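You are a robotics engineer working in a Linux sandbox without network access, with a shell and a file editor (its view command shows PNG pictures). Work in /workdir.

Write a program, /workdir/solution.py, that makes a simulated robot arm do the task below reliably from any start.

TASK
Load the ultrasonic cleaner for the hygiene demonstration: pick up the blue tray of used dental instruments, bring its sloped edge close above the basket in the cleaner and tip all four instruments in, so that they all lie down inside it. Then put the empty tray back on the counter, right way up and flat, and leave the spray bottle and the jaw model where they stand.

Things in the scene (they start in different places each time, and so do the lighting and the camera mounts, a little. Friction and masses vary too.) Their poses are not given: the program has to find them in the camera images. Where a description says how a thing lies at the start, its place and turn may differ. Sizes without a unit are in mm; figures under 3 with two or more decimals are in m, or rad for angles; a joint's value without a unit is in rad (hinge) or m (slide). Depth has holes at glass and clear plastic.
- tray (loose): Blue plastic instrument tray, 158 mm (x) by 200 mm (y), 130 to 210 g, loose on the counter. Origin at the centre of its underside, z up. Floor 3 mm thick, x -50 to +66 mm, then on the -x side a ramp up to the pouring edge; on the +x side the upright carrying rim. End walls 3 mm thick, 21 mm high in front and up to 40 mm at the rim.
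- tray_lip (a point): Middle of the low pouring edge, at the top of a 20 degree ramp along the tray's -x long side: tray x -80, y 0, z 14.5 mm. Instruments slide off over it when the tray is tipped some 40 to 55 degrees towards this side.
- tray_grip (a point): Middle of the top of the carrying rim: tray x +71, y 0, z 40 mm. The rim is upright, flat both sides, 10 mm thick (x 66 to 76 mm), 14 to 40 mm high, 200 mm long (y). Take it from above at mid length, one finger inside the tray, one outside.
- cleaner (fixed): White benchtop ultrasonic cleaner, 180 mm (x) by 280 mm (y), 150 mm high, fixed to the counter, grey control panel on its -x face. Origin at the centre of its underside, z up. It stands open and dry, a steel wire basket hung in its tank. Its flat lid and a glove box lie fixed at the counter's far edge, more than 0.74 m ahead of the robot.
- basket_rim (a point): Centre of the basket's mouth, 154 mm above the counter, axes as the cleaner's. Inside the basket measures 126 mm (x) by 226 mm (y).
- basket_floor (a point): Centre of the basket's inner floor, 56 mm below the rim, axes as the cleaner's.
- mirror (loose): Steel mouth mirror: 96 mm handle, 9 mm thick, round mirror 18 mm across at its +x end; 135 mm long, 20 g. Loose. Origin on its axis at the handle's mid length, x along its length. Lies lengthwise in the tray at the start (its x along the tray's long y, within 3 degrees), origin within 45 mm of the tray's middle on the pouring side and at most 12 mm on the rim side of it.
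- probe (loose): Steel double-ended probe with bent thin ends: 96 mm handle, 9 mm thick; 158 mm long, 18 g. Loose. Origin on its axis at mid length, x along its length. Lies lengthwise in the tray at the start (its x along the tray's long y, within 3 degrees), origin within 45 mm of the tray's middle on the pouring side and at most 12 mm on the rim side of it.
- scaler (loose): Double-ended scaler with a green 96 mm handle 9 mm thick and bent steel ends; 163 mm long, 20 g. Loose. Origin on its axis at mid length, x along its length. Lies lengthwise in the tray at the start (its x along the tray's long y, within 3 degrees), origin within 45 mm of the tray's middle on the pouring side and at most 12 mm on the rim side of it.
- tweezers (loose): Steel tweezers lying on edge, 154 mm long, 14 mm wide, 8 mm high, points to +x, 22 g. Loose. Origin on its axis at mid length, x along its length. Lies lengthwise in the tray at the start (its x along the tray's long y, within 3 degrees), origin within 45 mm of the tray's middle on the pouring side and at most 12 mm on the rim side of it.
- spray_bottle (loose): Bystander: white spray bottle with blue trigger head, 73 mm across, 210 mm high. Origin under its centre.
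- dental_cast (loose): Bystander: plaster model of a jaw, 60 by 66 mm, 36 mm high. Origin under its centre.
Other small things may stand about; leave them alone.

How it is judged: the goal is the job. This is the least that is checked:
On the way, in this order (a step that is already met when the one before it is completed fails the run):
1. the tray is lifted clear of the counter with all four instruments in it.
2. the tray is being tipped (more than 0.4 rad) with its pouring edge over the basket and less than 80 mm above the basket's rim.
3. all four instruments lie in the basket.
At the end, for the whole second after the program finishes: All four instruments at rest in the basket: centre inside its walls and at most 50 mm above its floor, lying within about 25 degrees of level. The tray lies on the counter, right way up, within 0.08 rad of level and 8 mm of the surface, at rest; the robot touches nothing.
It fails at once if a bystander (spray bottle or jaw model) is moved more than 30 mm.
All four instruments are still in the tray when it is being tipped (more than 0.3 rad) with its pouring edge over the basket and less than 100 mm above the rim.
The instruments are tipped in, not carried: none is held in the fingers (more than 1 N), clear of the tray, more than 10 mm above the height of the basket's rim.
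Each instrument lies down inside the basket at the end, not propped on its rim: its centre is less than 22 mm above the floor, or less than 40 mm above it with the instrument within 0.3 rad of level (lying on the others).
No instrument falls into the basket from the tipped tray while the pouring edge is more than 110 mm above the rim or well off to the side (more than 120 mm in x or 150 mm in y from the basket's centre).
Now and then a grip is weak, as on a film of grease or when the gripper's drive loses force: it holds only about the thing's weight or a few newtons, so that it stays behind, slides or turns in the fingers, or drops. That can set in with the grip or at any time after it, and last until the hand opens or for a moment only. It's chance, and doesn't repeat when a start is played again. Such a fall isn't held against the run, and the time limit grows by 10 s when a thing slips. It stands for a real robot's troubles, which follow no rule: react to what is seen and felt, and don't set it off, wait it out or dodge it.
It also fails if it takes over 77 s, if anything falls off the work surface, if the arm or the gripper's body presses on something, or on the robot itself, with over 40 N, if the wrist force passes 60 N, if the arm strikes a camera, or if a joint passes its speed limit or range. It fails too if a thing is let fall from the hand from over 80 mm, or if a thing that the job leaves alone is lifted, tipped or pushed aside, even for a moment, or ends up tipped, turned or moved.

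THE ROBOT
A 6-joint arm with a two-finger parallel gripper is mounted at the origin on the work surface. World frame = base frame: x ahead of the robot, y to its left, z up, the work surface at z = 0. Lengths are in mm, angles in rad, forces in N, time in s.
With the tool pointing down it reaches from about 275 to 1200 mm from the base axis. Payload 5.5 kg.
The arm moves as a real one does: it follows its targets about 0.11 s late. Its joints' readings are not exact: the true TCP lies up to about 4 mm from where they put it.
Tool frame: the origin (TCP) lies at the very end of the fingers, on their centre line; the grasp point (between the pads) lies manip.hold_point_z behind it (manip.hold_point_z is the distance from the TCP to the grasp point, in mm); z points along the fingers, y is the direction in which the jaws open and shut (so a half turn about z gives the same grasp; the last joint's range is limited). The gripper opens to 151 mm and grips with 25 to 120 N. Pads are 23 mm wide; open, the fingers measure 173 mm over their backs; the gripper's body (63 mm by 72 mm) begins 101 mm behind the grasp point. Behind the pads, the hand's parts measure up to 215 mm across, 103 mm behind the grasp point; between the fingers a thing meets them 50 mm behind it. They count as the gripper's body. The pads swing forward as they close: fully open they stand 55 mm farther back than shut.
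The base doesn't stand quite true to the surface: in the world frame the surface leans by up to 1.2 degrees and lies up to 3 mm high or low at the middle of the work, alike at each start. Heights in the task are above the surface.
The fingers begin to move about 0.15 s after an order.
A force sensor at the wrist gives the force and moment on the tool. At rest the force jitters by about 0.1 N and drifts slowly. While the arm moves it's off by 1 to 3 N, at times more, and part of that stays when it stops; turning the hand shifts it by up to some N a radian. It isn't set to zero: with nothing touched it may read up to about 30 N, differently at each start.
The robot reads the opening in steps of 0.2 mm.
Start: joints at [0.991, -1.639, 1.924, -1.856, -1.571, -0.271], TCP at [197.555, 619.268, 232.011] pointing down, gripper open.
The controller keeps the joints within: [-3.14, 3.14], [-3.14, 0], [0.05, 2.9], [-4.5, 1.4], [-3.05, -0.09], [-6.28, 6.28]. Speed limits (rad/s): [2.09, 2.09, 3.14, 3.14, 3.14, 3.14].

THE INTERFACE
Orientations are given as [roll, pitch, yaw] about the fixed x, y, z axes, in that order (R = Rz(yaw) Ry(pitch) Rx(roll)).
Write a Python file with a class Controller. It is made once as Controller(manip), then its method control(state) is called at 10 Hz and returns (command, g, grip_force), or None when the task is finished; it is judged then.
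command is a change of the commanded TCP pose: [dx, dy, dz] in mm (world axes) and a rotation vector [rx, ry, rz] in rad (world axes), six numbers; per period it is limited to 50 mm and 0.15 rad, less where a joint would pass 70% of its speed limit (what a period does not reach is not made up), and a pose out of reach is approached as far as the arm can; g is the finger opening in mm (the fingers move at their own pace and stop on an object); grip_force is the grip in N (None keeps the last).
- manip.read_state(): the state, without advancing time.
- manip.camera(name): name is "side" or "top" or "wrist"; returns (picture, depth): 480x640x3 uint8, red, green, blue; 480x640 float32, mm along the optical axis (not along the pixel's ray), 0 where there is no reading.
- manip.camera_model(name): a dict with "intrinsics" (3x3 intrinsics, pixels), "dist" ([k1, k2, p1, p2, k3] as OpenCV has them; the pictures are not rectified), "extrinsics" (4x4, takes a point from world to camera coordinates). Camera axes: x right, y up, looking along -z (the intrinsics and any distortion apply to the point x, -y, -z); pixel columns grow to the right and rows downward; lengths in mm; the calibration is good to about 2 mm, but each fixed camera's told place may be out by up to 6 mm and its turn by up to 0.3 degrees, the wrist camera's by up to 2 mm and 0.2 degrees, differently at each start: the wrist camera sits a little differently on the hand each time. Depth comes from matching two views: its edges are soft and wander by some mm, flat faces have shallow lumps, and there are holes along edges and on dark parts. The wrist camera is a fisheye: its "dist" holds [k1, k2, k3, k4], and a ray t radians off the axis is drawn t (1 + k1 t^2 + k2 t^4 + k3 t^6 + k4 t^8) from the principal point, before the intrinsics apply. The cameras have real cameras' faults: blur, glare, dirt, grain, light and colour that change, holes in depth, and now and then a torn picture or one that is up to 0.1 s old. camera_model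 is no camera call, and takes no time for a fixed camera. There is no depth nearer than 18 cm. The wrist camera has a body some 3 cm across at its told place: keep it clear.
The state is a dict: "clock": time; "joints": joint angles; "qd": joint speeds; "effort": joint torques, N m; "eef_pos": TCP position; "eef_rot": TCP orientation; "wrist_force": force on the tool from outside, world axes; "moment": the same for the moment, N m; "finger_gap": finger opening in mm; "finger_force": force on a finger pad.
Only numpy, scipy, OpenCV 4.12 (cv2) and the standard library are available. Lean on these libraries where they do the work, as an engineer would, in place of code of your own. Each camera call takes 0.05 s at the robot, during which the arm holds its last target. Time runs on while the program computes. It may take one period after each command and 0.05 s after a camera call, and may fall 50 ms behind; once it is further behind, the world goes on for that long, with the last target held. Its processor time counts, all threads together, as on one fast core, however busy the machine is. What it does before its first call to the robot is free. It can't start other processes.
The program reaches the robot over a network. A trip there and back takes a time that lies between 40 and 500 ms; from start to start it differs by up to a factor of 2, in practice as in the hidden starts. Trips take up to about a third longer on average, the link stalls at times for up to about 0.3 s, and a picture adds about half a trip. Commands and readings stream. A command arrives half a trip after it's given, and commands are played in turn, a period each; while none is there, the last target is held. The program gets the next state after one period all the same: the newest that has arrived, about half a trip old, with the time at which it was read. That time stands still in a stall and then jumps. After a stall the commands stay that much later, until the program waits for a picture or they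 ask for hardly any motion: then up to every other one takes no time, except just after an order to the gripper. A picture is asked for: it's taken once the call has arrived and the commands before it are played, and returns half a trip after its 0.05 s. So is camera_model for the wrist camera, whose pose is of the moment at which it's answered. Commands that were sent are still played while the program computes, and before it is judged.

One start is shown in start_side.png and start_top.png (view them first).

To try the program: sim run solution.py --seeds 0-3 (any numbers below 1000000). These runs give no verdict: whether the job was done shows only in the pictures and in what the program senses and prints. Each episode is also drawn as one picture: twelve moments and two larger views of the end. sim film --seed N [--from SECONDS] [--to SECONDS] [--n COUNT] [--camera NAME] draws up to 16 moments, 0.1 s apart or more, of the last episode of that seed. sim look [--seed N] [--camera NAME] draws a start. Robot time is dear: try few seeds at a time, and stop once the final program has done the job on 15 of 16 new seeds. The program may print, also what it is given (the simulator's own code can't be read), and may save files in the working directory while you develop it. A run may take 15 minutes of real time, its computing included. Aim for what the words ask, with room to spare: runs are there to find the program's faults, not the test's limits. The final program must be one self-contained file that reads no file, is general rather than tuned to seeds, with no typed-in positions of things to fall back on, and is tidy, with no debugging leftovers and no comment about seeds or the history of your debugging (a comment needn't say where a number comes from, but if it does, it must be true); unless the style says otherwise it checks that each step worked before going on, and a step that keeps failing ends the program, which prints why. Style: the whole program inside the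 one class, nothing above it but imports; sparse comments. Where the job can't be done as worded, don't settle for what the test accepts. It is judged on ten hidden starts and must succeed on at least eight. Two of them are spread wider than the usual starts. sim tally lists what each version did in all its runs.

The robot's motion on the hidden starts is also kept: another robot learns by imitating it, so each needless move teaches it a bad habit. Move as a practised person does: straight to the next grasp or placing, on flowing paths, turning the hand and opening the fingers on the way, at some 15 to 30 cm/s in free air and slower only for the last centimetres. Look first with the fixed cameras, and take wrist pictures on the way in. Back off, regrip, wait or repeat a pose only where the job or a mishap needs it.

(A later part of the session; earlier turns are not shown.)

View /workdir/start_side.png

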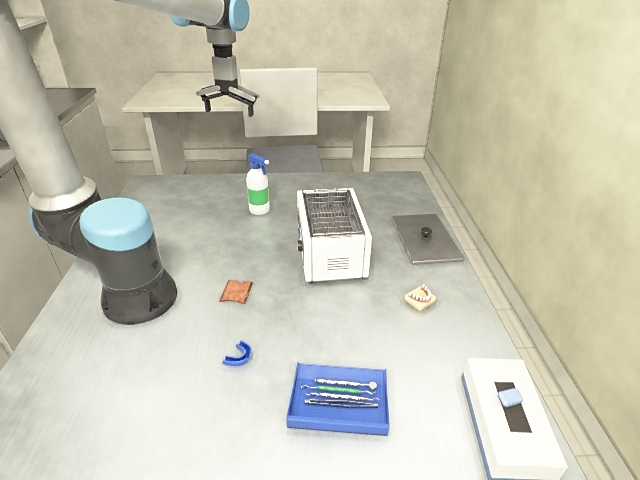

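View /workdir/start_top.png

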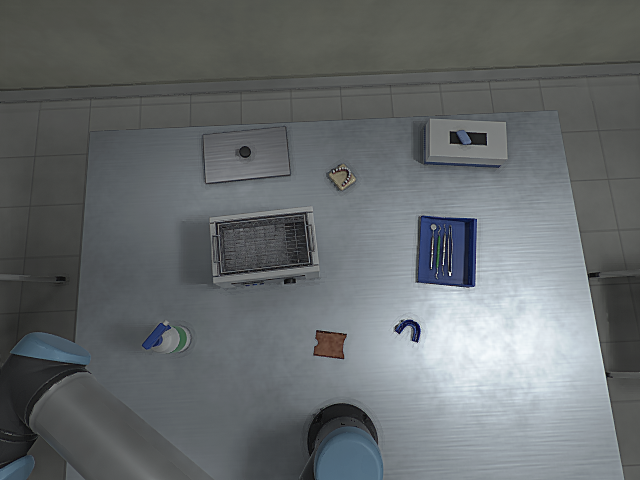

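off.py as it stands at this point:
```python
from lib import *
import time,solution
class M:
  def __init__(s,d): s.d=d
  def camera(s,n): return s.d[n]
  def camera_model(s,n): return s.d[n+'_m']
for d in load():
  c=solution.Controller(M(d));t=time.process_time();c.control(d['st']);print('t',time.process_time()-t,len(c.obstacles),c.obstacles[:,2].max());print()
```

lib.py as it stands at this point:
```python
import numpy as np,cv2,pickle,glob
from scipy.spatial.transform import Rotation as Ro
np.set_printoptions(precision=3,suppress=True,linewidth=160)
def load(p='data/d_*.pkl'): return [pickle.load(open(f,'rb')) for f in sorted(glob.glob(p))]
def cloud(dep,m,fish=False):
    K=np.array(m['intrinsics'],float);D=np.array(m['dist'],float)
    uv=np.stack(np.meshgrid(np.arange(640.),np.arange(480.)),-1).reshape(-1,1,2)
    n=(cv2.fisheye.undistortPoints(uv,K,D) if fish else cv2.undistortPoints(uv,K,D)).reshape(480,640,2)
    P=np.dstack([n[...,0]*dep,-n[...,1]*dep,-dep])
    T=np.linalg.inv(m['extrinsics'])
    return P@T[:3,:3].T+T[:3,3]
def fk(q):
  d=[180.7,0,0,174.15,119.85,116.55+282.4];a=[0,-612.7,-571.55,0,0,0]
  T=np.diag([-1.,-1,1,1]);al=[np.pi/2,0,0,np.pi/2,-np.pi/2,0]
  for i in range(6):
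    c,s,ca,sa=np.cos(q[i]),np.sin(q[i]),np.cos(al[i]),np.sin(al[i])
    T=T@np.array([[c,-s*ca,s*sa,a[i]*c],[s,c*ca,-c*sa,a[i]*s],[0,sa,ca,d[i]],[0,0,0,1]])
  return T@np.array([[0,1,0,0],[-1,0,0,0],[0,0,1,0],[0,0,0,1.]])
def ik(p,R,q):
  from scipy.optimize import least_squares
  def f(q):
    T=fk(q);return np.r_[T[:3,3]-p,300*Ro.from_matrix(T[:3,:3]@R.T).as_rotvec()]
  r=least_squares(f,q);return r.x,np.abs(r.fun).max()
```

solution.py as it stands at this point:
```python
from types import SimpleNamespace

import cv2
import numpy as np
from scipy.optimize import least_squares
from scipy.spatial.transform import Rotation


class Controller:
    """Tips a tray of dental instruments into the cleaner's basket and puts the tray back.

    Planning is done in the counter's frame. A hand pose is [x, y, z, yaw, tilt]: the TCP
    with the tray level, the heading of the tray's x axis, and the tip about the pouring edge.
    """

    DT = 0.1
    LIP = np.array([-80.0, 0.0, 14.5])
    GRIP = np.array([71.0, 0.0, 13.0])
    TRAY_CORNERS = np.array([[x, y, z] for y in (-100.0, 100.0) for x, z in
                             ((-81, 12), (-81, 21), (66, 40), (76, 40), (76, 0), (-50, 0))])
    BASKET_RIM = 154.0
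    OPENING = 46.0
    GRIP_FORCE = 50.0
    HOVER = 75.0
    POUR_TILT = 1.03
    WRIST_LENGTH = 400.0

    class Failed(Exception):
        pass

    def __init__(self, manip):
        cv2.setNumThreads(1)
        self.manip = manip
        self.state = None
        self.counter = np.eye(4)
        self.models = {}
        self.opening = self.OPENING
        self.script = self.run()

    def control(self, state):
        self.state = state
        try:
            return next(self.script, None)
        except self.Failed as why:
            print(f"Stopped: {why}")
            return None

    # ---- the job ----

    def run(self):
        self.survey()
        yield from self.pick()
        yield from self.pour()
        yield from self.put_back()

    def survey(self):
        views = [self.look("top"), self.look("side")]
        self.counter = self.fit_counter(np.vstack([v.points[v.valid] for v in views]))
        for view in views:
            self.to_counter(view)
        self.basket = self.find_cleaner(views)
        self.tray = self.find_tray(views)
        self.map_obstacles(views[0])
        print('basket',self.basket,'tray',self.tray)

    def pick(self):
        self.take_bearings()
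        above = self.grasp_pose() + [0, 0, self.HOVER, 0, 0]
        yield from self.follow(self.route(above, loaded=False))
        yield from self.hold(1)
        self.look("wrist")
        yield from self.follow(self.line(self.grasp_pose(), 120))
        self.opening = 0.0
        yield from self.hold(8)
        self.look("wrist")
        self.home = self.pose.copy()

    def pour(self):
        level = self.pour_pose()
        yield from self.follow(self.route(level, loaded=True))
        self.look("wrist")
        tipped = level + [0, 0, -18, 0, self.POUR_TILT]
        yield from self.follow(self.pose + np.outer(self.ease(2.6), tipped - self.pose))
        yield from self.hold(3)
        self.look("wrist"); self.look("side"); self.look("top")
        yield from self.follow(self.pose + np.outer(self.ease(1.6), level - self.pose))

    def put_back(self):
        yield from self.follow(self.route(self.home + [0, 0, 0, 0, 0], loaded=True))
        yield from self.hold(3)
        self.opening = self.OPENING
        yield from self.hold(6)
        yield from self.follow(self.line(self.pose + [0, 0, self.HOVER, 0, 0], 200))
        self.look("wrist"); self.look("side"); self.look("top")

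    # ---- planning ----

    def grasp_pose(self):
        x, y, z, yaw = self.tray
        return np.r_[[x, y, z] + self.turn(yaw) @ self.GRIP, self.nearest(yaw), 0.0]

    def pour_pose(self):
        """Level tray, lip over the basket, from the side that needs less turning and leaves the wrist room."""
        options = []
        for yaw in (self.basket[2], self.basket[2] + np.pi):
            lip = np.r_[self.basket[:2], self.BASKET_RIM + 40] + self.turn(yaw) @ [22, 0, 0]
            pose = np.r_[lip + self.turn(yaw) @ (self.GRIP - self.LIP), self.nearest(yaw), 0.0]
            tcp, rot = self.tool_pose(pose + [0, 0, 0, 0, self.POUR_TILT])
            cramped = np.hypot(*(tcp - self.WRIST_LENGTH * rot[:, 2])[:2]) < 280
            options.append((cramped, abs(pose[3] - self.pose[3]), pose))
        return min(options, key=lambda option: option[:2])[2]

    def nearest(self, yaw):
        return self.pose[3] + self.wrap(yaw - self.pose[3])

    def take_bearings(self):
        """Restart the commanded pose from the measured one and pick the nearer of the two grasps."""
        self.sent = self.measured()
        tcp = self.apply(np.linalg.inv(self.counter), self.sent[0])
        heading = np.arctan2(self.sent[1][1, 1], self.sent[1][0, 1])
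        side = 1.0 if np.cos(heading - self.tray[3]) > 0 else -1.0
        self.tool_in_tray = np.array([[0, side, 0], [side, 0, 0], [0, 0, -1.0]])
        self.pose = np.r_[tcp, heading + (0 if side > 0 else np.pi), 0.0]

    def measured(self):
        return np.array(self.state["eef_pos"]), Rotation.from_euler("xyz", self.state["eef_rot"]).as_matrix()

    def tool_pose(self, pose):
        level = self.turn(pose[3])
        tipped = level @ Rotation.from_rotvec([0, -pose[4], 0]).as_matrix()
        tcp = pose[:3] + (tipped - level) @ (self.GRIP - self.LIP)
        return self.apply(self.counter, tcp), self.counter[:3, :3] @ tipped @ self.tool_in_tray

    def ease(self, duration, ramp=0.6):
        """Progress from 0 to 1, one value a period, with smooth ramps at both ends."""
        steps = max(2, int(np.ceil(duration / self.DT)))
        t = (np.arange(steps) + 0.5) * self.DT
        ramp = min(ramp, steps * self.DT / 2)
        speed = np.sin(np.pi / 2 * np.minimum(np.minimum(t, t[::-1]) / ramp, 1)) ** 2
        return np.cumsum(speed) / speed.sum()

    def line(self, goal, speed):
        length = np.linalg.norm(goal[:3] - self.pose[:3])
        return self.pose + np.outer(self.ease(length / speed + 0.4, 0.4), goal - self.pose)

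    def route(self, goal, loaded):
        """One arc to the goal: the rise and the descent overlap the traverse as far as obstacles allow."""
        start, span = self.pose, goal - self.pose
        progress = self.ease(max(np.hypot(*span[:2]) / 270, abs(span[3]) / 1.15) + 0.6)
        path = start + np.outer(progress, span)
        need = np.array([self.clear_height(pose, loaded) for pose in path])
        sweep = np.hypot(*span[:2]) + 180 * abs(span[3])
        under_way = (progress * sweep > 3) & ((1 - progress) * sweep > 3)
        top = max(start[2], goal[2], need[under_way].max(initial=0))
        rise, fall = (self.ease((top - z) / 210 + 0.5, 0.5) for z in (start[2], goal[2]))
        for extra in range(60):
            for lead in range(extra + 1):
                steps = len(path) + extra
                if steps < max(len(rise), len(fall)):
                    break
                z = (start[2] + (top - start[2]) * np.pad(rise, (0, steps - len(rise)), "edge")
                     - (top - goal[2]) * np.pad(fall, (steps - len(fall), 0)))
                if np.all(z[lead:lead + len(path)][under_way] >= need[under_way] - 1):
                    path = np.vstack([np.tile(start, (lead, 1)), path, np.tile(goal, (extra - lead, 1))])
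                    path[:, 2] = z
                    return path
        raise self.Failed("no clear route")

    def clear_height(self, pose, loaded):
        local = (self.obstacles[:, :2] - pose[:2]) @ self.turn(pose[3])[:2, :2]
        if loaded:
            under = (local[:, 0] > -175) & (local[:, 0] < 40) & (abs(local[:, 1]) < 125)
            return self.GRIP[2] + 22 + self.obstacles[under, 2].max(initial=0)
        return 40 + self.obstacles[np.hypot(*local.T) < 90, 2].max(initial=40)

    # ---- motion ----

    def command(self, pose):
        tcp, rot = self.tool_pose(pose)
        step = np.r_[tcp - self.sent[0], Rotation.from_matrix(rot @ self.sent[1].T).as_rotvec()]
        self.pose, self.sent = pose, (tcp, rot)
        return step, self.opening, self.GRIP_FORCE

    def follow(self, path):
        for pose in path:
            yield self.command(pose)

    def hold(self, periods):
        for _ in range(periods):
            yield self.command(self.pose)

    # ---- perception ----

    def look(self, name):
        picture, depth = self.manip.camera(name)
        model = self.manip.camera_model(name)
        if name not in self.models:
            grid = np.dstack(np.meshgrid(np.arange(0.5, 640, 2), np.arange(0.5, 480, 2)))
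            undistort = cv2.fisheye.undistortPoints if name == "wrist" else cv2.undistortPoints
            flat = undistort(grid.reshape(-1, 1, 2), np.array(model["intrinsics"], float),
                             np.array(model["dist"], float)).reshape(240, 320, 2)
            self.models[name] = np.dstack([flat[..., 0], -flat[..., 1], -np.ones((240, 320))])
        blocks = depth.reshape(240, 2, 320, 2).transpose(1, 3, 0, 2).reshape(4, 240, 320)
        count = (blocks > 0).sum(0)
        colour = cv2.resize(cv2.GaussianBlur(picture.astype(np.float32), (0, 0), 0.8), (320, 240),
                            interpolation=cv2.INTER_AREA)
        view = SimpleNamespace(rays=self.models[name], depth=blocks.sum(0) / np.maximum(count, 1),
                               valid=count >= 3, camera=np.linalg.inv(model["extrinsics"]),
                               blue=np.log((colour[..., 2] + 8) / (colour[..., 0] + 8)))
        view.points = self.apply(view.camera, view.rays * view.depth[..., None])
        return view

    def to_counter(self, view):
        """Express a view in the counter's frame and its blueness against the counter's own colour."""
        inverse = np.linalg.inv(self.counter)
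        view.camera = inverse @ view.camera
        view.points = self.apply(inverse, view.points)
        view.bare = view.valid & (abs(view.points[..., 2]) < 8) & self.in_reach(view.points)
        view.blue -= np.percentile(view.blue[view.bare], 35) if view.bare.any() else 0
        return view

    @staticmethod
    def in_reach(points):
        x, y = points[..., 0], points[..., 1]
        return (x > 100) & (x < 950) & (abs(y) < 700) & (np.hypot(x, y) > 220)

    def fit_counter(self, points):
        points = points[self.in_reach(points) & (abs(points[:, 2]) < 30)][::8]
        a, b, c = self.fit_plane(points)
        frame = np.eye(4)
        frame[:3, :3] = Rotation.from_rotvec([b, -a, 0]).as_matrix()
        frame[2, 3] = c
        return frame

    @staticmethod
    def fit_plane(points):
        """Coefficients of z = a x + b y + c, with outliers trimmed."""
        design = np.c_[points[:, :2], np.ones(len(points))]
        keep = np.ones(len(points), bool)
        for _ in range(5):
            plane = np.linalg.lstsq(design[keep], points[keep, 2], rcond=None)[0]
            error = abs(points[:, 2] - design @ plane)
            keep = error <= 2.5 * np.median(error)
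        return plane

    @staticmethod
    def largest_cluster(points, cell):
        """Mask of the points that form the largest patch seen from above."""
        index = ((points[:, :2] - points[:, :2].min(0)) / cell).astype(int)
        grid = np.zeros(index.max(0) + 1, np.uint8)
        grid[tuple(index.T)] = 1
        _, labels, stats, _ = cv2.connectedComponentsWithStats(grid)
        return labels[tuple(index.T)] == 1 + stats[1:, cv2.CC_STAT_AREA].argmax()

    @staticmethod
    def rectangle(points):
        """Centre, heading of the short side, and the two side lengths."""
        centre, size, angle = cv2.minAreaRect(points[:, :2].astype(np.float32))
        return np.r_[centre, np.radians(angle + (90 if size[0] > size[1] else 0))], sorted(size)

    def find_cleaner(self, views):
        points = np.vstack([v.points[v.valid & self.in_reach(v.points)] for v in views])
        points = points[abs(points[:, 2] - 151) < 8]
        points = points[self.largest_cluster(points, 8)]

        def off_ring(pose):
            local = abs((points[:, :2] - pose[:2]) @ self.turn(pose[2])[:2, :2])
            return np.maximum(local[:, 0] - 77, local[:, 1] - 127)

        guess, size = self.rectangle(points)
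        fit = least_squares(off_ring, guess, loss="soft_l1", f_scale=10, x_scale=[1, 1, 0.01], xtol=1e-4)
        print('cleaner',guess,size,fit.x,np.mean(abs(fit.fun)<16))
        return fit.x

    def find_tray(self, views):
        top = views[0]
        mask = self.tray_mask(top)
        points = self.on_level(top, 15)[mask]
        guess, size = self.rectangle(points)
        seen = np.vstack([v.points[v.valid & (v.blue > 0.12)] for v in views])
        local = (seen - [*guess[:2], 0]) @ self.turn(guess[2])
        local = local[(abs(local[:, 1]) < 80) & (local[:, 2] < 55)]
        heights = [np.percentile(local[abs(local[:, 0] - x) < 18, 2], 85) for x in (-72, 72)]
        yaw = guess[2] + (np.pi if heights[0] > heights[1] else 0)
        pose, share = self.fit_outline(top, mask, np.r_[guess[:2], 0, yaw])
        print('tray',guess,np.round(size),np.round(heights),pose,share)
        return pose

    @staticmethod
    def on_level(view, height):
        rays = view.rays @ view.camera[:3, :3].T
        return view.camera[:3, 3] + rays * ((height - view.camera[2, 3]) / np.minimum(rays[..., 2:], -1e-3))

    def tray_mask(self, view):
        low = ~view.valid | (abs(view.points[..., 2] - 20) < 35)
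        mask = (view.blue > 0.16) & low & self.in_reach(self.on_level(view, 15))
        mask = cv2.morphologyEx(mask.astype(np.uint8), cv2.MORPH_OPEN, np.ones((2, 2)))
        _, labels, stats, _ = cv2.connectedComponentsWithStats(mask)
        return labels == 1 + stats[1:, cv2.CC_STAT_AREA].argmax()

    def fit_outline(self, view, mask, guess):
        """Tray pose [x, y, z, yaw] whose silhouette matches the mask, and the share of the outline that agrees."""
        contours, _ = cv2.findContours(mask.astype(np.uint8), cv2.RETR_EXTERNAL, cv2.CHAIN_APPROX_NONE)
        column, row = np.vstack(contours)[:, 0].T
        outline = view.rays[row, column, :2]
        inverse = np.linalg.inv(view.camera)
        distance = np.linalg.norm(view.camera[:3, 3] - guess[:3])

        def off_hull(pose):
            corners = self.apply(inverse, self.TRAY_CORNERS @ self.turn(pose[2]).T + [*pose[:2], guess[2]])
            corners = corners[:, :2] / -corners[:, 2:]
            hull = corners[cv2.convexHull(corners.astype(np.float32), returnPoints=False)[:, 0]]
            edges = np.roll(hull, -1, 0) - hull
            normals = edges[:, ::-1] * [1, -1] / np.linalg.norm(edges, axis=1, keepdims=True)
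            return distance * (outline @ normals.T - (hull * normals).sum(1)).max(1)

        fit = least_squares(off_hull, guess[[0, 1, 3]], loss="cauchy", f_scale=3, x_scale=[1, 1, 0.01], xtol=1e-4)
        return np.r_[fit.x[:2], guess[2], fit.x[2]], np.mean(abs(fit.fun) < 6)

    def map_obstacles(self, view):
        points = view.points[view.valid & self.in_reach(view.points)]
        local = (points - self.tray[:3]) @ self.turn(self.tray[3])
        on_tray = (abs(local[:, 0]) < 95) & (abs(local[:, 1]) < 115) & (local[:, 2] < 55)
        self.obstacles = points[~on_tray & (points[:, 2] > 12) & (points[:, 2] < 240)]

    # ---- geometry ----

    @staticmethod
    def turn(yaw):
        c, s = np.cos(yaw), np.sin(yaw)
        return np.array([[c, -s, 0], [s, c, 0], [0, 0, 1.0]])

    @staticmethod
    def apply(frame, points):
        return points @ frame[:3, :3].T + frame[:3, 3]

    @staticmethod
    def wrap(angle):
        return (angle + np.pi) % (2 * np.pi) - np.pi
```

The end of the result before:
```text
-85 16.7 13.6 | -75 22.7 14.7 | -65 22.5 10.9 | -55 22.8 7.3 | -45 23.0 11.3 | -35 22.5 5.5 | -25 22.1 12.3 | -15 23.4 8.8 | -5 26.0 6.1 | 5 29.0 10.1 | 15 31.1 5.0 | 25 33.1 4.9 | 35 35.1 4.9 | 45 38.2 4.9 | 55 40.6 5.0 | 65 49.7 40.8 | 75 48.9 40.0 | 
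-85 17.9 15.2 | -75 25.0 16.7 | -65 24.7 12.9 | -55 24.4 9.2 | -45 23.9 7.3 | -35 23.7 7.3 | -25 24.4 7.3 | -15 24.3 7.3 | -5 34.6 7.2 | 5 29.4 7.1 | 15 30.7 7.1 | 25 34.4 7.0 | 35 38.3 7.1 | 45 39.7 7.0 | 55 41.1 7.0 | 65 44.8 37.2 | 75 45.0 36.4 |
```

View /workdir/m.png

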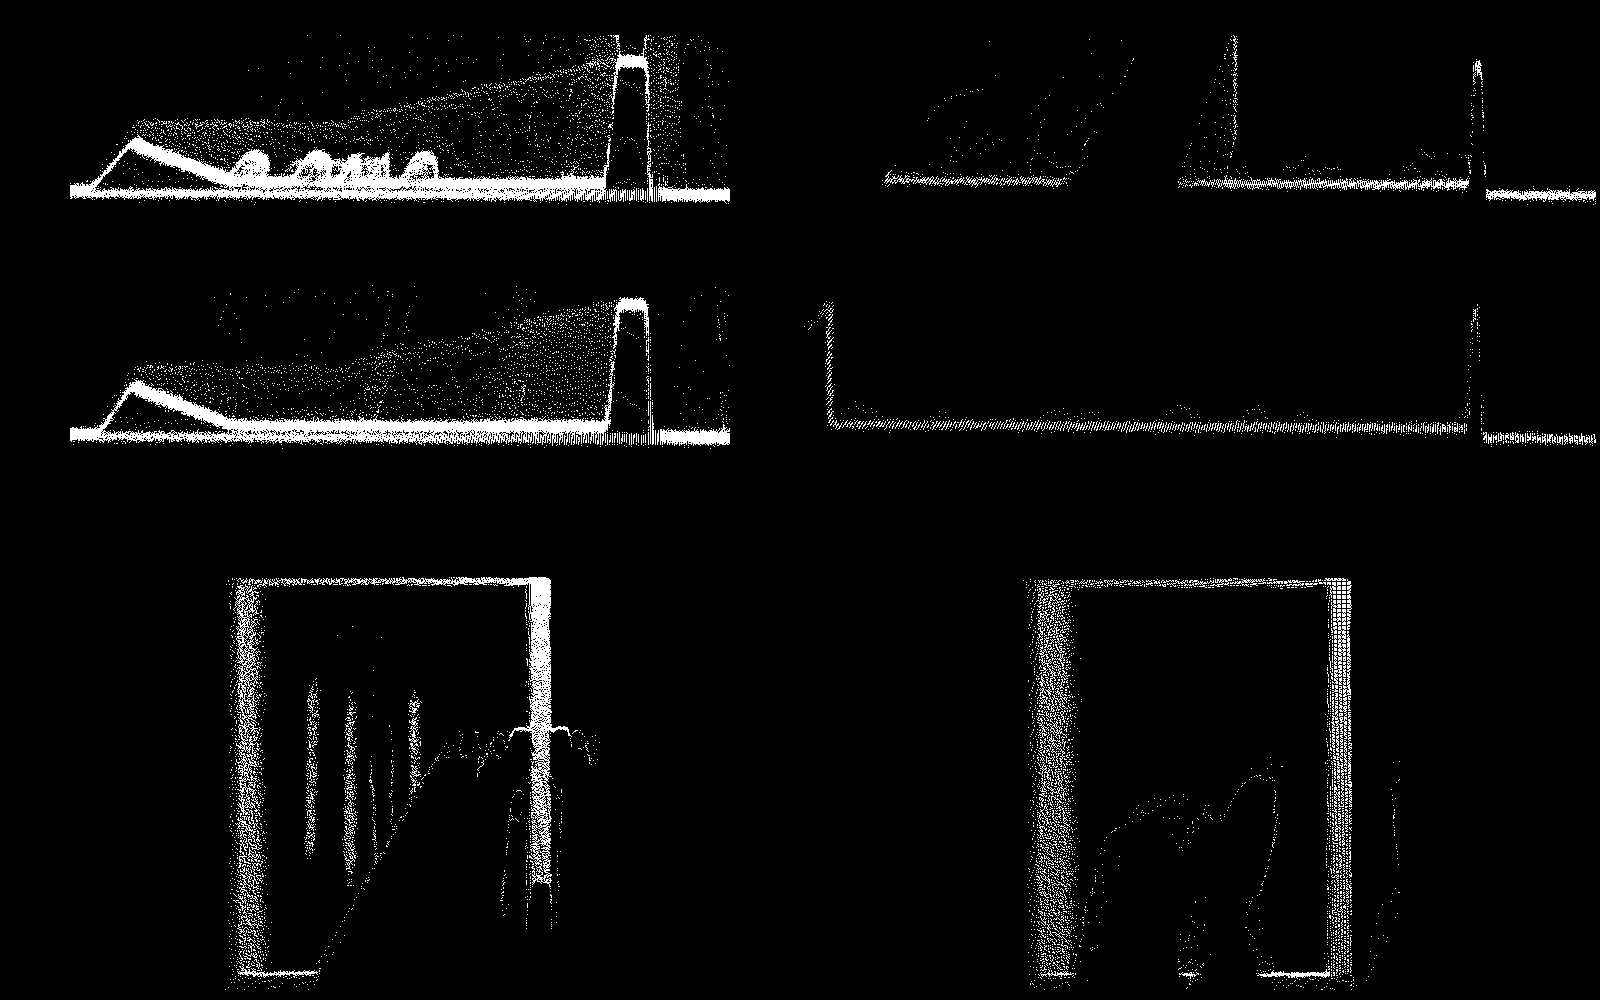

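```bash
cd /workdir; cat > solution.py <<'E'
from types import SimpleNamespace

import cv2
import numpy as np
from scipy.optimize import least_squares
from scipy.spatial.transform import Rotation


class Controller:
    """Tips a tray of dental instruments into the cleaner's basket and puts the tray back.

    Planning is done in the counter's frame. A pose is [x, y, z, yaw, pitch, roll] of the tray,
    held or about to be, with x, y, z the point GRIP in its rim; negative pitch lowers the lip.
    """

    DT = 0.1
    LIP = np.array([-80.0, 0.0, 14.5])
    GRIP = np.array([71.0, 0.0, 12.0])
    PROFILE = np.array([[-80, 14.5], [-49, 3], [66, 3], [66, 40], [76, 40], [76, 0]])
    CORNERS = np.array([[x, y, z] for y in (-100.0, 100.0) for x, z in ((-81, 12), (-50, 0), (76, 0), (76, 40))])
    BASKET_RIM = 154.0
    OPENING = 46.0
    GRIP_FORCE = 50.0
    HOVER = 75.0
    POUR_TILTS = (1.03, 1.2, 1.3)
    WRIST_LENGTH = 400.0

    class Failed(Exception):
        """The job cannot go on."""

    class Mishap(Exception):
        """The tray has to be found and taken again."""

    def __init__(self, manip):
        cv2.setNumThreads(1)
        self.manip = manip
        self.state = None
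        self.rays = {}
        self.counter = np.eye(4)
        self.home = None
        self.opening = self.OPENING
        self.holding = False
        self.poured = False
        self.script = self.run()

    def control(self, state):
        self.state = state
        try:
            return next(self.script, None)
        except self.Failed as why:
            print(f"Stopped: {why}")
            return None

    # ---- the job ----

    def run(self):
        tray = self.survey()
        for _ in range(5):
            try:
                yield from self.pick(tray)
                if not self.poured:
                    yield from self.pour()
                yield from self.put_back()
                print("Done: the tray is empty and lies flat on the counter.")
                return
            except self.Mishap as what:
                print(f"{self.state['clock']:.1f} s: {what}")
                tray = yield from self.recover()
                if self.poured and self.lies_flat(tray):
                    print("Done: the empty tray has come to lie flat on the counter.")
                    return
        raise self.Failed("the tray could not be handled in five tries")

    def survey(self):
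        self.sent = self.measured()
        self.wrist_model = self.manip.camera_model("wrist")
        self.camera_in_tool = np.linalg.inv(self.wrist_model["extrinsics"] @ self.sent)
        for _ in range(3):
            views = [self.look("top"), self.look("side")]
            self.level_counter(views)
            self.basket = self.find_cleaner(views)
            tray = self.find_tray(views)
            if self.basket is not None and tray is not None:
                self.map_obstacles(views[0], tray)
                return tray
        raise self.Failed("the cleaner or the tray is not to be seen")

    def pick(self, tray):
        self.choose_grasp(tray)
        yield from self.follow(self.route(self.shifted(tray, [0, 0, self.HOVER])))
        yield from self.hold(1)
        tray, view = self.sight_tray(tray)
        if tray is None:
            raise self.Mishap("the tray is not where it was seen")
        if self.home is None:
            self.home = tray
        print('load', self.load(view, tray))
        self.resync()
        path = self.line(tray, 130)
        ahead = self.ease(0.6 * len(path) * self.DT)
        lateral = [0, 1, 3, 4, 5] if self.lies_flat(tray) else []
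        path[:, lateral] = (self.pose + np.outer(np.pad(ahead, (0, len(path) - len(ahead)), "edge"),
                                                 self.towards(tray)))[:, lateral]
        if (yield from self.follow(path[:-1], guard=12)):
            raise self.Mishap("a finger met something on the way down")
        self.opening = 0.0
        yield from self.follow(path[-1:])
        for _ in range(15):
            yield from self.hold(1)
            if self.state["finger_force"] > 0.7 * self.GRIP_FORCE and 5 < self.state["finger_gap"] < 12:
                self.holding = True
                return
        raise self.Mishap("no firm grip on the rim")

    def pour(self):
        level = self.pour_pose()
        yield from self.follow(self.route(level))
        self.check_hold()
        for tilt in self.POUR_TILTS:
            yield from self.follow(self.tip(self.tipped(level, tilt), 0.5))
            yield from self.hold(2)
            if self.check_hold() < 60:
                self.poured = True
                return
        raise self.Failed("an instrument will not slide off the tray")

    def put_back(self):
        above = self.home + [0, 0, 25, 0, 0, 0]
        yield from self.follow(self.level_and_route(above))
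        self.check_hold()
        yield from self.set_down()
        yield from self.follow(self.line(self.pose + [0, 0, self.HOVER, 0, 0, 0], 200))
        yield from self.hold(1)
        tray, _ = self.sight_tray(self.home)
        if tray is None or not self.lies_flat(tray):
            raise self.Mishap("the tray does not lie flat")

    def set_down(self):
        yield from self.follow(self.line(self.home + [0, 0, 1, 0, 0, 0], 60), guard=8)
        yield from self.hold(1)
        yield from self.release()

    def release(self):
        self.holding, self.opening = False, self.OPENING
        for _ in range(15):
            yield from self.hold(1)
            if self.state["finger_gap"] > 18:
                return
        raise self.Failed("the fingers do not open")

    def recover(self):
        yield from self.brake()
        yield from self.release()
        if self.pose[2] < self.HOVER:
            yield from self.follow(self.line(np.r_[self.pose[:2], self.GRIP[2] + self.HOVER, self.pose[3:]], 200))
        for _ in range(3):
            yield from self.hold(3)
            tray = self.find_tray([self.look(name) for name in ("wrist", "top", "side")])
            if tray is not None:
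                return tray
        raise self.Failed("the tray is not to be found right way up")

    def check_hold(self):
        """Measure how the tray sits in the fingers, plan with that from now on, and return its load."""
        tray, view = self.sight_tray(self.pose)
        if tray is None:
            raise self.Mishap("the tray is not in the fingers")
        print('hold %.1f' % self.state['clock'], np.round(self.towards(tray), 3), 'load', self.load(view, tray))
        self.tool_in_tray = np.linalg.inv(self.counter @ self.frame(tray)) @ self.sent
        self.pose = self.pose + self.towards(tray)
        return self.load(view, tray)

    def lies_flat(self, tray):
        return np.hypot(*tray[4:]) < 0.05 and abs(tray[2] - self.home[2]) < 7

    # ---- planning ----

    def choose_grasp(self, tray):
        """Of the two grasps half a turn apart, take the one nearer to the hand's present turn."""
        hand = np.linalg.inv(self.counter) @ self.sent
        side = np.sign(hand[:3, 1] @ self.frame(tray)[:3, 0]) or 1.0
        self.tool_in_tray = np.eye(4)
        self.tool_in_tray[:3] = np.c_[[[0, side, 0], [side, 0, 0], [0, 0, -1]], self.GRIP]
        self.pose = self.pose_of(hand @ np.linalg.inv(self.tool_in_tray))

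    def pour_pose(self):
        """Level tray, lip over the basket, from the side that needs less turning and leaves the wrist room."""
        options = []
        for yaw in (self.basket[2], self.basket[2] + np.pi):
            centre = np.r_[self.basket[:2], self.home[2] - self.GRIP[2] + self.BASKET_RIM, yaw, 0, 0]
            pose = self.shifted(centre, self.GRIP - self.LIP + [22, 0, 45])
            tool = self.tool(self.tipped(pose, self.POUR_TILTS[0]))
            cramped = np.hypot(*(tool[:2, 3] - self.WRIST_LENGTH * tool[:2, 2])) < 280
            options.append((cramped, abs(self.towards(pose)[3]), pose))
        return min(options, key=lambda option: option[:2])[2]

    def tipped(self, level, tilt):
        lip = self.shifted(level, self.LIP - self.GRIP) + [0, 0, -23, 0, -tilt, 0]
        return self.shifted(lip, self.GRIP - self.LIP)

    def tip(self, goal, rate):
        """Path that turns the tray about its lip."""
        start = self.shifted(self.pose, self.LIP - self.GRIP)
        span = self.shifted(self.pose + self.towards(goal), self.LIP - self.GRIP) - start
        lips = start + np.outer(self.ease(abs(span[4]) / rate + 0.5, 0.5), span)
        return np.array([self.shifted(lip, self.GRIP - self.LIP) for lip in lips])

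    def level_and_route(self, goal):
        """Tip back over the basket and set off while the last of the tilt is coming out."""
        if self.pose[4] > -0.3:
            return self.route(goal)
        lip = self.shifted(self.pose, self.LIP - self.GRIP) * [1, 1, 1, 1, 0, 0]
        lip[2] = max(lip[2], self.BASKET_RIM + 45)
        back = self.tip(self.shifted(lip, self.GRIP - self.LIP), 0.85)
        away = self.route(goal, back[-1])
        overlap = min(6, len(back) - 1, len(away))
        path = np.vstack([back, np.tile(back[-1], (len(away) - overlap, 1))])
        path[-len(away):] += away - back[-1]
        return path

    def ease(self, duration, ramp=0.6):
        """Progress from 0 to 1, one value a period, with smooth ramps at both ends."""
        steps = max(2, round(duration / self.DT))
        t = (np.arange(steps) + 0.5) * self.DT
        speed = np.sin(np.pi / 2 * np.minimum(np.minimum(t, t[::-1]) / min(ramp, steps * self.DT / 2), 1)) ** 2
        return np.cumsum(speed) / speed.sum()

    def line(self, goal, speed):
        span = self.towards(goal)
        duration = max(np.linalg.norm(span[:3]) / speed, np.linalg.norm(span[3:]) / 0.6)
        return self.pose + np.outer(self.ease(duration + 0.4, 0.4), span)

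    def route(self, goal, start=None):
        """One arc to the goal: the rise and the descent overlap the traverse as far as obstacles allow."""
        start = self.pose if start is None else start
        span = self.towards(goal, start)
        goal = start + span
        progress = self.ease(max(np.hypot(*span[:2]) / 270, abs(span[3]) / 1.15, np.hypot(*span[4:]) / 0.7) + 0.6)
        path = start + np.outer(progress, span)
        radius = np.hypot(*path[:, :2].T)
        bow = 4 * progress * (1 - progress)
        too_near = min(400, radius[0], radius[-1]) - radius
        path[:, :2] *= (1 + bow * (too_near / (bow + 0.05)).max() / radius)[:, None]

        sweep = np.hypot(*span[:2]) + 180 * abs(span[3])
        under_way = np.minimum(progress, 1 - progress) * sweep > 4
        need = np.array([self.clear_height(pose) for pose in path[under_way]])
        top = max(start[2], goal[2], *need)
        rise, fall = (round(((top - z) / 210 + 0.5) / self.DT) if top > z else 0 for z in (start[2], goal[2]))

        def heights(steps, rise, fall):
            up, down = self.ease(rise * self.DT, 0.5), self.ease(fall * self.DT, 0.5)
            return (start[2] + (top - start[2]) * np.r_[up, np.ones(steps - len(up))]
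                    - (top - goal[2]) * np.r_[np.zeros(steps - len(down)), down])

        def clear(z, lead):
            return np.all(z[lead:lead + len(path)][under_way] >= need - 1)

        for steps in range(max(len(path), rise + fall), len(path) + rise + fall + 3):
            z = heights(steps, rise, fall)
            lead = next((k for k in range(steps - len(path) + 1) if clear(z, k)), None)
            if lead is not None:
                break
        while rise + fall < steps and clear(heights(steps, rise, fall + 1), lead) and fall:
            fall += 1
        while rise + fall < steps and clear(heights(steps, rise + 1, fall), lead):
            rise += 1
        path = np.vstack([np.tile(start, (lead, 1)), path, np.tile(goal, (steps - lead - len(path), 1))])
        path[:, 2] = heights(steps, rise, fall)
        return path

    def clear_height(self, pose):
        """Lowest z of the pose at which the fingers, or the tray they hold, pass over the things below."""
        local = (self.obstacles[:, :2] - pose[:2]) @ self.turn(pose[3])
        if not self.holding:
            return 35 + self.obstacles[np.hypot(*local.T) < 75, 2].max(initial=40)
        under = (local[:, 0] > -170) & (local[:, 0] < 30) & (abs(local[:, 1]) < 120)
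        hanging = pose[2] - self.apply(self.frame(pose), self.CORNERS)[:, 2].min()
        return hanging + 22 + self.obstacles[under, 2].max(initial=0)

    # ---- motion ----

    def tool(self, pose):
        return self.counter @ self.frame(pose) @ self.tool_in_tray

    def measured(self):
        tool = np.eye(4)
        tool[:3] = np.c_[Rotation.from_euler("xyz", self.state["eef_rot"]).as_matrix(), self.state["eef_pos"]]
        return tool

    def resync(self):
        """Take over the measured pose if the arm has come to rest short of the commanded one."""
        self.state = self.manip.read_state()
        tool = self.measured()
        if np.abs(self.state["qd"]).max() < 0.01 and np.linalg.norm(tool[:3, 3] - self.sent[:3, 3]) > 3:
            self.sent = tool

    def command(self, pose):
        tool = self.tool(pose)
        step = np.r_[tool[:3, 3] - self.sent[:3, 3],
                     Rotation.from_matrix(tool[:3, :3] @ self.sent[:3, :3].T).as_rotvec()]
        self.velocity = pose - self.pose
        self.pose, self.sent = pose, tool
        return step, self.opening, self.GRIP_FORCE

    def follow(self, path, guard=np.inf):
        """Play a path while feeling for the tray; returns True if contact above the guard force cut it short."""
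        rest = np.array(self.state["wrist_force"])
        for pose in path:
            yield self.command(pose)
            if self.holding and self.state["finger_gap"] < 3:
                raise self.Mishap("the tray has slipped out of the fingers")
            if np.linalg.norm(self.state["wrist_force"] - rest) > guard:
                touching = self.pose_of(np.linalg.inv(self.counter) @ self.measured() @ np.linalg.inv(self.tool_in_tray))
                yield self.command(self.pose + self.towards(touching))
                self.velocity = np.zeros(6)
                return True
        return False

    def hold(self, periods):
        yield from self.follow([self.pose] * periods)

    def brake(self):
        for share in (0.65, 0.5, 0.3):
            yield self.command(self.pose + share * self.velocity)

    # ---- perception ----

    def look(self, name):
        """A half-size view: points in the counter's frame, and how much bluer than the scene each is."""
        picture, depth = self.manip.camera(name)
        if name == "wrist":
            model, camera = self.wrist_model, self.sent @ self.camera_in_tool
        else:
            model = self.manip.camera_model(name)
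            camera = np.linalg.inv(model["extrinsics"])
        if name not in self.rays:
            pixels = np.dstack(np.meshgrid(np.arange(0.0, 640, 2), np.arange(0.0, 480, 2))).reshape(-1, 1, 2)
            undistort = cv2.fisheye.undistortPoints if name == "wrist" else cv2.undistortPoints
            flat = undistort(pixels, np.array(model["intrinsics"], float), np.array(model["dist"], float))[:, 0]
            self.rays[name] = np.c_[flat * [1, -1], -np.ones(len(flat))]
        depth = depth[::2, ::2].ravel()
        colour = cv2.GaussianBlur(picture.astype(np.float32), (0, 0), 1.0)[::2, ::2].reshape(-1, 3)
        blue = np.log((colour[:, 2] + 8) / (colour[:, 0] + 8))
        points = self.apply(np.linalg.inv(self.counter) @ camera, self.rays[name] * depth[:, None])
        x, y, z = points.T
        keep = (depth > 0) & (x > 100) & (x < 950) & (abs(y) < 750) & (x * x + y * y > 220 ** 2) & (z > -30)
        neutral = np.percentile(blue[::7] if name == "wrist" or not keep.any() else blue[keep], 35)
        return SimpleNamespace(points=points[keep], blue=blue[keep] - neutral)

    def level_counter(self, views):
        """Fit the counter's plane and move the counter's frame, and the views, onto it."""
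        points = np.vstack([view.points for view in views])
        points = points[points[:, 2] < 30][::8]
        design = np.c_[points[:, :2], np.ones(len(points))]
        keep = np.ones(len(points), bool)
        for _ in range(5):
            plane = np.linalg.lstsq(design[keep], points[keep, 2], rcond=None)[0]
            error = abs(points[:, 2] - design @ plane)
            keep = error <= 3 * np.median(error)
        frame = np.eye(4)
        frame[:3] = np.c_[Rotation.from_rotvec([plane[1], -plane[0], 0]).as_matrix(), [0, 0, plane[2]]]
        self.counter = self.counter @ frame
        for view in views:
            view.points = self.apply(np.linalg.inv(frame), view.points)

    def find_cleaner(self, views):
        """[x, y, yaw] of the rectangular ring that is the cleaner's top, or None."""
        points = np.vstack([view.points for view in views])
        points = self.largest_patch(points[abs(points[:, 2] - 151) < 8])
        if len(points) < 200:
            return None

        def off_ring(pose):
            local = abs((points[:, :2] - pose[:2]) @ self.turn(pose[2]))
            return np.maximum(local[:, 0] - 77, local[:, 1] - 127)

        guess, size = self.rectangle(points)
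        fit = least_squares(off_ring, guess, loss="soft_l1", f_scale=10, x_scale=[1, 1, 0.01], xtol=1e-4)
        print('cleaner', fit.x.round(2), np.round(size), np.mean(abs(fit.fun) < 16))
        return fit.x if np.mean(abs(fit.fun) < 16) > 0.8 and size[0] > 155 and size[1] > 250 else None

    def find_tray(self, views):
        """Pose of the largest blue thing if it fits the tray, open side up, or None."""
        points = np.vstack([view.points[(view.blue > 0.16) & (view.points[:, 2] < 300)] for view in views])
        points = self.largest_patch(points)
        if len(points) < 200:
            return None
        centre = points.mean(0)
        normal = np.linalg.eigh(np.cov(points.T))[1][:, 0]
        lean = Rotation.align_vectors([normal * np.sign(normal[2])], [[0, 0, 1]])[0].as_matrix()
        (x, y, yaw), _ = self.rectangle((points - centre) @ lean)
        points = self.thin(points, 400)
        guesses = []
        for turn in yaw + np.arange(24) * np.pi / 12:
            frame = np.eye(4)
            frame[:3] = np.c_[lean @ Rotation.from_euler("z", turn).as_matrix(), centre + lean @ [x, y, -10]]
            guesses.append(self.pose_of(frame))
        guesses.sort(key=lambda pose: np.minimum(self.off_tray(pose, points), 12).mean())
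        fits = [self.fit_tray(pose, points, 4) for pose in guesses[:3]]
        tray = min(fits, key=lambda pose: np.minimum(self.off_tray(pose, points), 12).mean())
        print('tray', [(f.round(2), np.minimum(self.off_tray(f, points), 12).mean().round(2)) for f in fits], np.mean(self.off_tray(tray, points) < 7))
        return tray if np.mean(self.off_tray(tray, points) < 7) > 0.8 else None

    def sight_tray(self, expected):
        """Refine the tray's pose in a wrist picture; the pose is None if three pictures do not show it."""
        for _ in range(3):
            view = self.look("wrist")
            x, y, z = self.apply(np.linalg.inv(self.frame(expected)), view.points).T
            near = (abs(x) < 110) & (abs(y) < 130) & (abs(z - 10) < 55)
            blue = view.blue > 0.16
            raised = (view.points[:, 2] > 15) & (z > 0) & (z < 45) & (abs(x) < 90) & (abs(y) < 110)
            points = self.thin(view.points[near & (blue | raised)], 900)
            if len(points) < 300:
                continue
            tray = self.fit_tray(self.fit_tray(expected, points[::2], 5), points, 1)
            print('sight', (tray - expected).round(3), np.mean(self.off_tray(tray, points) < 2.5).round(2))
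            if np.mean(self.off_tray(tray, points) < 2.5) > 0.55:
                return tray, view
        return None, view

    def fit_tray(self, guess, points, tolerance):
        scale = np.array([1, 1, 1, 0.01, 0.01, 0.01])
        fit = least_squares(lambda step: self.off_tray(guess + (step - 10) * scale, points), np.full(6, 10.0),
                            loss="cauchy", f_scale=tolerance, diff_step=1e-3, ftol=1e-3, max_nfev=25)
        return guess + (fit.x - 10) * scale

    def off_tray(self, pose, points):
        """Distance of each point from the tray's floor, ramp, rim or end walls."""
        frame = self.frame(pose)
        x, y, z = ((points - frame[:3, 3]) @ frame[:3, :3]).T
        px, pz = x - self.PROFILE[:-1, :1], z - self.PROFILE[:-1, 1:]
        dx, dz = np.diff(self.PROFILE, axis=0).T[..., None]
        along = np.clip((px * dx + pz * dz) / (dx * dx + dz * dz), 0, 1)
        to_body = ((px - along * dx) ** 2 + (pz - along * dz) ** 2).min(0) + np.maximum(abs(y) - 100, 0) ** 2
        wall_top = np.interp(x, [-20, 66], [21, 40])
        to_wall = (abs(y) - 98.5) ** 2 + (x - np.clip(x, -80, 76)) ** 2 + (z - np.clip(z, 0, wall_top)) ** 2
        return np.sqrt(np.minimum(to_body, to_wall))

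    def load(self, view, tray):
        """Area, in square mm, of what is seen lying in the tray."""
        local = self.apply(np.linalg.inv(self.frame(tray)), view.points)
        x, y, z = local.T
        above = z - np.interp(x, *self.PROFILE[:3].T)
        inside = (x > -78) & (x < 40) & (abs(y) < 90)
        lying = inside & (above > 2.5) & (above < 20) & (view.blue < 0.5 * np.median(view.blue[inside]))
        return 4 * len(np.unique((local[lying, :2] // 2), axis=0))

    def map_obstacles(self, view, tray):
        points = view.points[(view.points[:, 2] > 12) & (view.points[:, 2] < 235)]
        x, y, z = self.apply(np.linalg.inv(self.frame(tray)), points).T
        self.obstacles = points[(abs(x) > 95) | (abs(y) > 115) | (z > 55)]

    @staticmethod
    def largest_patch(points):
        """The points that form the largest connected patch seen from above."""
        if not len(points):
            return points
        index = ((points[:, :2] - points[:, :2].min(0)) / 9).astype(int)
        grid = np.zeros(index.max(0) + 1, np.uint8)
        grid[tuple(index.T)] = 1
        _, labels, stats, _ = cv2.connectedComponentsWithStats(grid)
        return points[labels[tuple(index.T)] == 1 + stats[1:, cv2.CC_STAT_AREA].argmax()]

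    @staticmethod
    def rectangle(points):
        """Centre and heading of the short side of the enclosing rectangle, and its two side lengths."""
        centre, size, angle = cv2.minAreaRect(points[:, :2].astype(np.float32))
        return np.r_[centre, np.radians(angle + (90 if size[0] > size[1] else 0))], sorted(size)

    @staticmethod
    def thin(points, count):
        return points[np.random.default_rng(0).permutation(len(points))[:count]]

    # ---- geometry ----

    def frame(self, pose):
        frame = np.eye(4)
        frame[:3, :3] = Rotation.from_euler("ZYX", pose[3:]).as_matrix()
        frame[:3, 3] = pose[:3] - frame[:3, :3] @ self.GRIP
        return frame

    def pose_of(self, frame):
        return np.r_[self.apply(frame, self.GRIP), Rotation.from_matrix(frame[:3, :3]).as_euler("ZYX")]

    def shifted(self, pose, offset):
        """The pose moved along its own axes."""
        return np.r_[pose[:3] + self.frame(pose)[:3, :3] @ offset, pose[3:]]

    def towards(self, goal, start=None):
        span = goal - (self.pose if start is None else start)
        span[3:] = (span[3:] + np.pi) % (2 * np.pi) - np.pi
        return span

    @staticmethod
    def turn(yaw):
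        return np.array([[np.cos(yaw), -np.sin(yaw)], [np.sin(yaw), np.cos(yaw)]])

    @staticmethod
    def apply(frame, points):
        return points @ frame[:3, :3].T + frame[:3, 3]
E
python3 off.py
cat > off2.py <<'E'
from lib import *
import time,solution,sys
class M:
  def __init__(s): s.p={}
  def camera(s,n): return s.p[n]['pic'],s.p[n]['dep']
  def camera_model(s,n): return s.p[n]['model']
for f in sorted(glob.glob('data/r_*'))[:2]:
  r=pickle.load(open(f,'rb'));m=M();c=solution.Controller(m)
  m.p={p['name']:p for p in r['pics'][:2]};m.p['wrist']=load()[0];m.p['wrist']={'model':m.p['wrist']['wrist_m']}
  c.state=r['log'][0][0];c.survey()
  for p in [p for p in r['pics'] if p['name']=='wrist']:
    m.p['wrist']=p;c.sent=np.linalg.inv(p['model']['extrinsics'])@np.linalg.inv(c.camera_in_tool)
    T=np.eye(4);T[:3]=np.c_[p['tool'],c.GRIP+[0,0,1]]
    e=c.pose_of(np.linalg.inv(c.counter)@c.sent@np.linalg.inv(T))
    if 60<e[2]<100:e[2]=12
    for k in range(3):
      t=time.process_time();tr,v=c.sight_tray(e+(k>0)*np.random.uniform(-1,1,6)*[14,14,6,.05,.05,.05]);print('   ',tr-e,c.load(v,tr),round(time.process_time()-t,3))
E
python3 off2.py
```

```text
cleaner [560.27 210.98   2.94] [178. 280.] 0.988929889298893
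tray [(array([ 552.07, -230.19,   11.52,    0.93,    0.02,    0.  ]), np.float64(2.81)), (array([ 558.08, -225.44,   12.38,    0.9 ,   -0.  ,   -0.  ]), np.float64(2.7)), (array([ 558.27, -225.58,   12.47,    0.9 ,   -0.  ,   -0.  ]), np.float64(2.7))] 0.93
t 0.15729780999999998 3617 213.4356383161219

cleaner [ 478.2  -214.04    0.04] [180. 280.] 0.9873887240356083
tray [(array([538.59, 180.  ,  14.25,  -1.93,  -0.02,  -0.01]), np.float64(2.95)), (array([539.19, 180.32,  14.22,  -1.92,  -0.02,  -0.01]), np.float64(2.96)), (array([539.19, 180.32,  14.21,  -1.92,  -0.02,  -0.01]), np.float64(2.96))] 0.92
t 0.145996566 3940 218.60887277009112

cleaner [522.11 199.72   2.94] [178. 281.] 0.9904076738609112
tray [(array([ 613.76, -129.06,   12.98,   -0.49,   -0.01,   -0.01]), np.float64(2.89)), (array([487.83, -61.05,  13.58,   2.65,   0.  ,   0.01]), np.float64(3.86)), (array([ 610.3 , -126.48,   12.33,   -0.48,    0.01,   -0.01]), np.float64(2.91))] 0.9375
t 0.134472092 3865 212.5772309539764

cleaner [ 495.07 -212.47    0.22] [183. 295.] 0.9198743126472899
tray [(array([581.25, 187.13,  10.41,   0.66,   0.02,   0.  ]), np.float64(3.29)), (array([581.27, 186.46,  10.5 ,   0.67,   0.02,  -0.  ]), np.float64(3.31)), (array([581.27, 186.46,  10.5 ,   0.67,   0.02,  -0.  ]), np.float64(3.31))] 0.8875
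t 0.14474460599999994 3809 215.82951295649968

cleaner [ 471.78 -218.46    3.04] [180. 287.] 0.983065198983912
tray [(array([558.29, 208.81,  12.48,   0.88,  -0.01,   0.01]), np.float64(3.63)), (array([553.02, 206.69,  12.25,   0.92,  -0.01,   0.01]), np.float64(3.73)), (array([465.93,  97.85,  11.93,  -2.27,   0.01,  -0.  ]), np.float64(4.84))] 0.8675
t 0.12552734799999987 3549 213.27005287199725

cleaner [534.74 199.92   3.09] [183. 285.] 0.9804372842347526
tray [(array([ 570.97, -130.03,   11.71,   -2.69,    0.02,   -0.01]), np.float64(3.23)), (array([ 570.01, -129.93,   11.8 ,   -2.7 ,    0.02,   -0.01]), np.float64(3.23)), (array([ 570.02, -129.94,   11.79,    3.58,    0.02,   -0.01]), np.float64(3.23))] 0.895
t 0.1359280329999999 3712 214.86843923440705

cleaner [ 493.81 -171.47    3.01] [182. 278.] 0.9932603201347936
tray [(array([406.14, 250.77,  12.75,  -1.73,  -0.  ,  -0.  ]), np.float64(3.12)), (array([406.16, 250.78,  12.73,  -1.73,  -0.  ,  -0.  ]), np.float64(3.12)), (array([406.16, 250.77,  12.73,  -1.73,  -0.  ,  -0.  ]), np.float64(3.12))] 0.9025
t 0.1367935520000001 3959 224.70419689167113

cleaner [521.66 242.64   0.14] [181. 282.] 0.9907407407407407
tray [(array([ 533.18, -161.71,   13.24,   -2.72,   -0.02,    0.01]), np.float64(3.44)), (array([ 533.2 , -161.68,   13.27,   -2.72,   -0.02,    0.  ]), np.float64(3.44)), (array([ 663.45, -101.59,   10.43,    0.44,    0.03,   -0.01]), np.float64(4.49))] 0.8925
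t 0.12259558699999973 4160 216.18954969256825

cleaner [522.11 199.72   2.94] [178. 281.] 0.9904076738609112
tray [(array([ 613.76, -129.06,   12.98,   -0.49,   -0.01,   -0.01]), np.float64(2.89)), (array([487.83, -61.05,  13.58,   2.65,   0.  ,   0.01]), np.float64(3.86)), (array([ 610.3 , -126.48,   12.33,   -0.48,    0.01,   -0.01]), np.float64(2.91))] 0.9375
sight [-1.675 -0.739 -3.404 -0.005  0.003 -0.009] 0.88
    [-1.675 -0.739 -3.404 -0.005  0.003 -0.009] 2908 0.049
sight [-6.382 12.668 -3.342  0.019  0.049 -0.017] 0.89
    [-1.619 -0.759 -3.413 -0.004  0.003 -0.008] 2912 0.041
sight [-13.466   8.184  -6.739   0.026   0.032   0.01 ] 0.9
    [-1.557 -0.772 -3.373 -0.002  0.003 -0.008] 2900 0.042
sight [-1.469 -1.827 -3.426 -0.012  0.003 -0.009] 0.88
    [-1.469 -1.827 -3.426 -0.012  0.003 -0.009] 3528 0.045
sight [ 4.865  9.144 -3.704 -0.006 -0.016  0.02 ] 0.87
    [-1.798 -2.172 -3.434 -0.011  0.004 -0.009] 3572 0.049
sight [-7.114 -9.053 -4.098  0.029 -0.036  0.022] 0.88
    [-1.21  -1.844 -3.395 -0.005  0.002 -0.008] 3608 0.047
sight [-1.522 -2.537 -3.523 -0.008 -0.007 -0.01 ] 0.82
    [-1.522 -2.537 -3.523 -0.008 -0.007 -0.01 ] 3652 0.042
sight [ 9.345  2.748 -6.479  0.001 -0.05  -0.053] 0.83
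    [-1.466 -2.689 -3.538 -0.008 -0.007 -0.009] 3616 0.048
sight [-8.484  2.231  0.799  0.033  0.038 -0.041] 0.83
    [-1.323 -2.477 -3.402 -0.005 -0.008 -0.009] 3632 0.047
sight [ 2.463 -2.743 -2.131 -0.016 -0.008  0.004] 0.96
    [ 2.463 -2.743 -2.131 -0.016 -0.008  0.004] 12 0.041
sight [ -5.324 -10.943  -1.244  -0.025  -0.053  -0.047] 0.95
    [ 2.494 -2.26  -2.04  -0.01  -0.01  -0.   ] 12 0.04
sight [16.059  7.074  2.422 -0.003 -0.008  0.014] 0.96
    [ 2.548 -2.435 -1.922 -0.009 -0.009 -0.002] 12 0.045
sight [-0.358 -0.883 -1.403  0.002  0.001 -0.006] 0.97
    [-0.358 -0.883 -1.403  0.002  0.001 -0.006] 0 0.04
sight [ 3.115  0.785 -5.838 -0.029 -0.038 -0.036] 0.97
    [-0.613 -1.099 -1.46  -0.002  0.002 -0.007] 0 0.041
sight [-5.43  -9.42  -1.078  0.002 -0.027 -0.036] 0.96
    [-0.493 -1.095 -1.324  0.     0.    -0.008] 0 0.048
cleaner [ 495.07 -212.47    0.22] [183. 295.] 0.9198743126472899
tray [(array([581.25, 187.13,  10.41,   0.66,   0.02,   0.  ]), np.float64(3.29)), (array([581.27, 186.46,  10.5 ,   0.67,   0.02,  -0.  ]), np.float64(3.31)), (array([581.27, 186.46,  10.5 ,   0.67,   0.02,  -0.  ]), np.float64(3.31))] 0.8875
sight [10.621 -8.446  2.018 -0.     0.004 -0.006] 0.88
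    [10.621 -8.446  2.018 -0.     0.004 -0.006] 2356 0.051
sight [  4.213 -15.374  -2.556   0.043  -0.031  -0.016] 0.89
    [10.871 -8.066  2.114  0.     0.003 -0.006] 2404 0.039
sight [19.457 -8.168  6.645 -0.012 -0.005  0.01 ] 0.88
    [10.611 -8.737  2.161 -0.006  0.003 -0.007] 2408 0.046
sight [  7.228 -12.335   1.728  -0.007   0.005  -0.007] 0.87
    [  7.228 -12.335   1.728  -0.007   0.005  -0.007] 3136 0.041
sight [18.503  1.006  5.359 -0.037  0.055 -0.036] 0.85
    [  7.106 -12.21    1.71   -0.004   0.006  -0.007] 3120 0.048
sight [ 18.974 -15.314   7.328  -0.002   0.045  -0.003] 0.85
    [  7.254 -12.358   1.595  -0.005   0.007  -0.007] 3092 0.046
sight [  0.599 -14.631   1.632  -0.005  -0.003  -0.007] 0.82
    [  0.599 -14.631   1.632  -0.005  -0.003  -0.007] 3172 0.04
sight [ -2.118 -23.182  -1.912  -0.015   0.035   0.019] 0.83
    [  0.763 -14.873   1.651  -0.005  -0.002  -0.008] 3132 0.041
sight [  5.278 -26.802   3.839   0.004  -0.004  -0.049] 0.81
    [  0.141 -15.39    1.691  -0.01   -0.002  -0.007] 3124 0.048
sight [  2.002 -10.903  -2.082   0.001  -0.003   0.089] 0.95
    [  2.002 -10.903  -2.082   0.001  -0.003   0.089] 0 0.036
sight [13.216  1.082 -3.865 -0.034  0.017  0.1  ] 0.92
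    [  2.155 -10.947  -1.89   -0.005  -0.002   0.094] 0 0.038
sight [ -7.66  -22.849   1.472   0.017  -0.038   0.044] 0.96
    [  2.133 -10.814  -2.073   0.001  -0.001   0.089] 0 0.04
sight [  7.297 -11.421   4.003   0.007   0.005  -0.005] 0.95
    [  7.297 -11.421   4.003   0.007   0.005  -0.005] 0 0.041
sight [ -0.719 -15.84    5.475  -0.038   0.039  -0.008] 0.96
    [  7.881 -11.169   4.105   0.004   0.003  -0.006] 0 0.048
sight [ 20.187 -10.569   2.237  -0.036  -0.01   -0.047] 0.97
    [  7.699 -11.462   4.052   0.001   0.005  -0.005] 0 0.039
```

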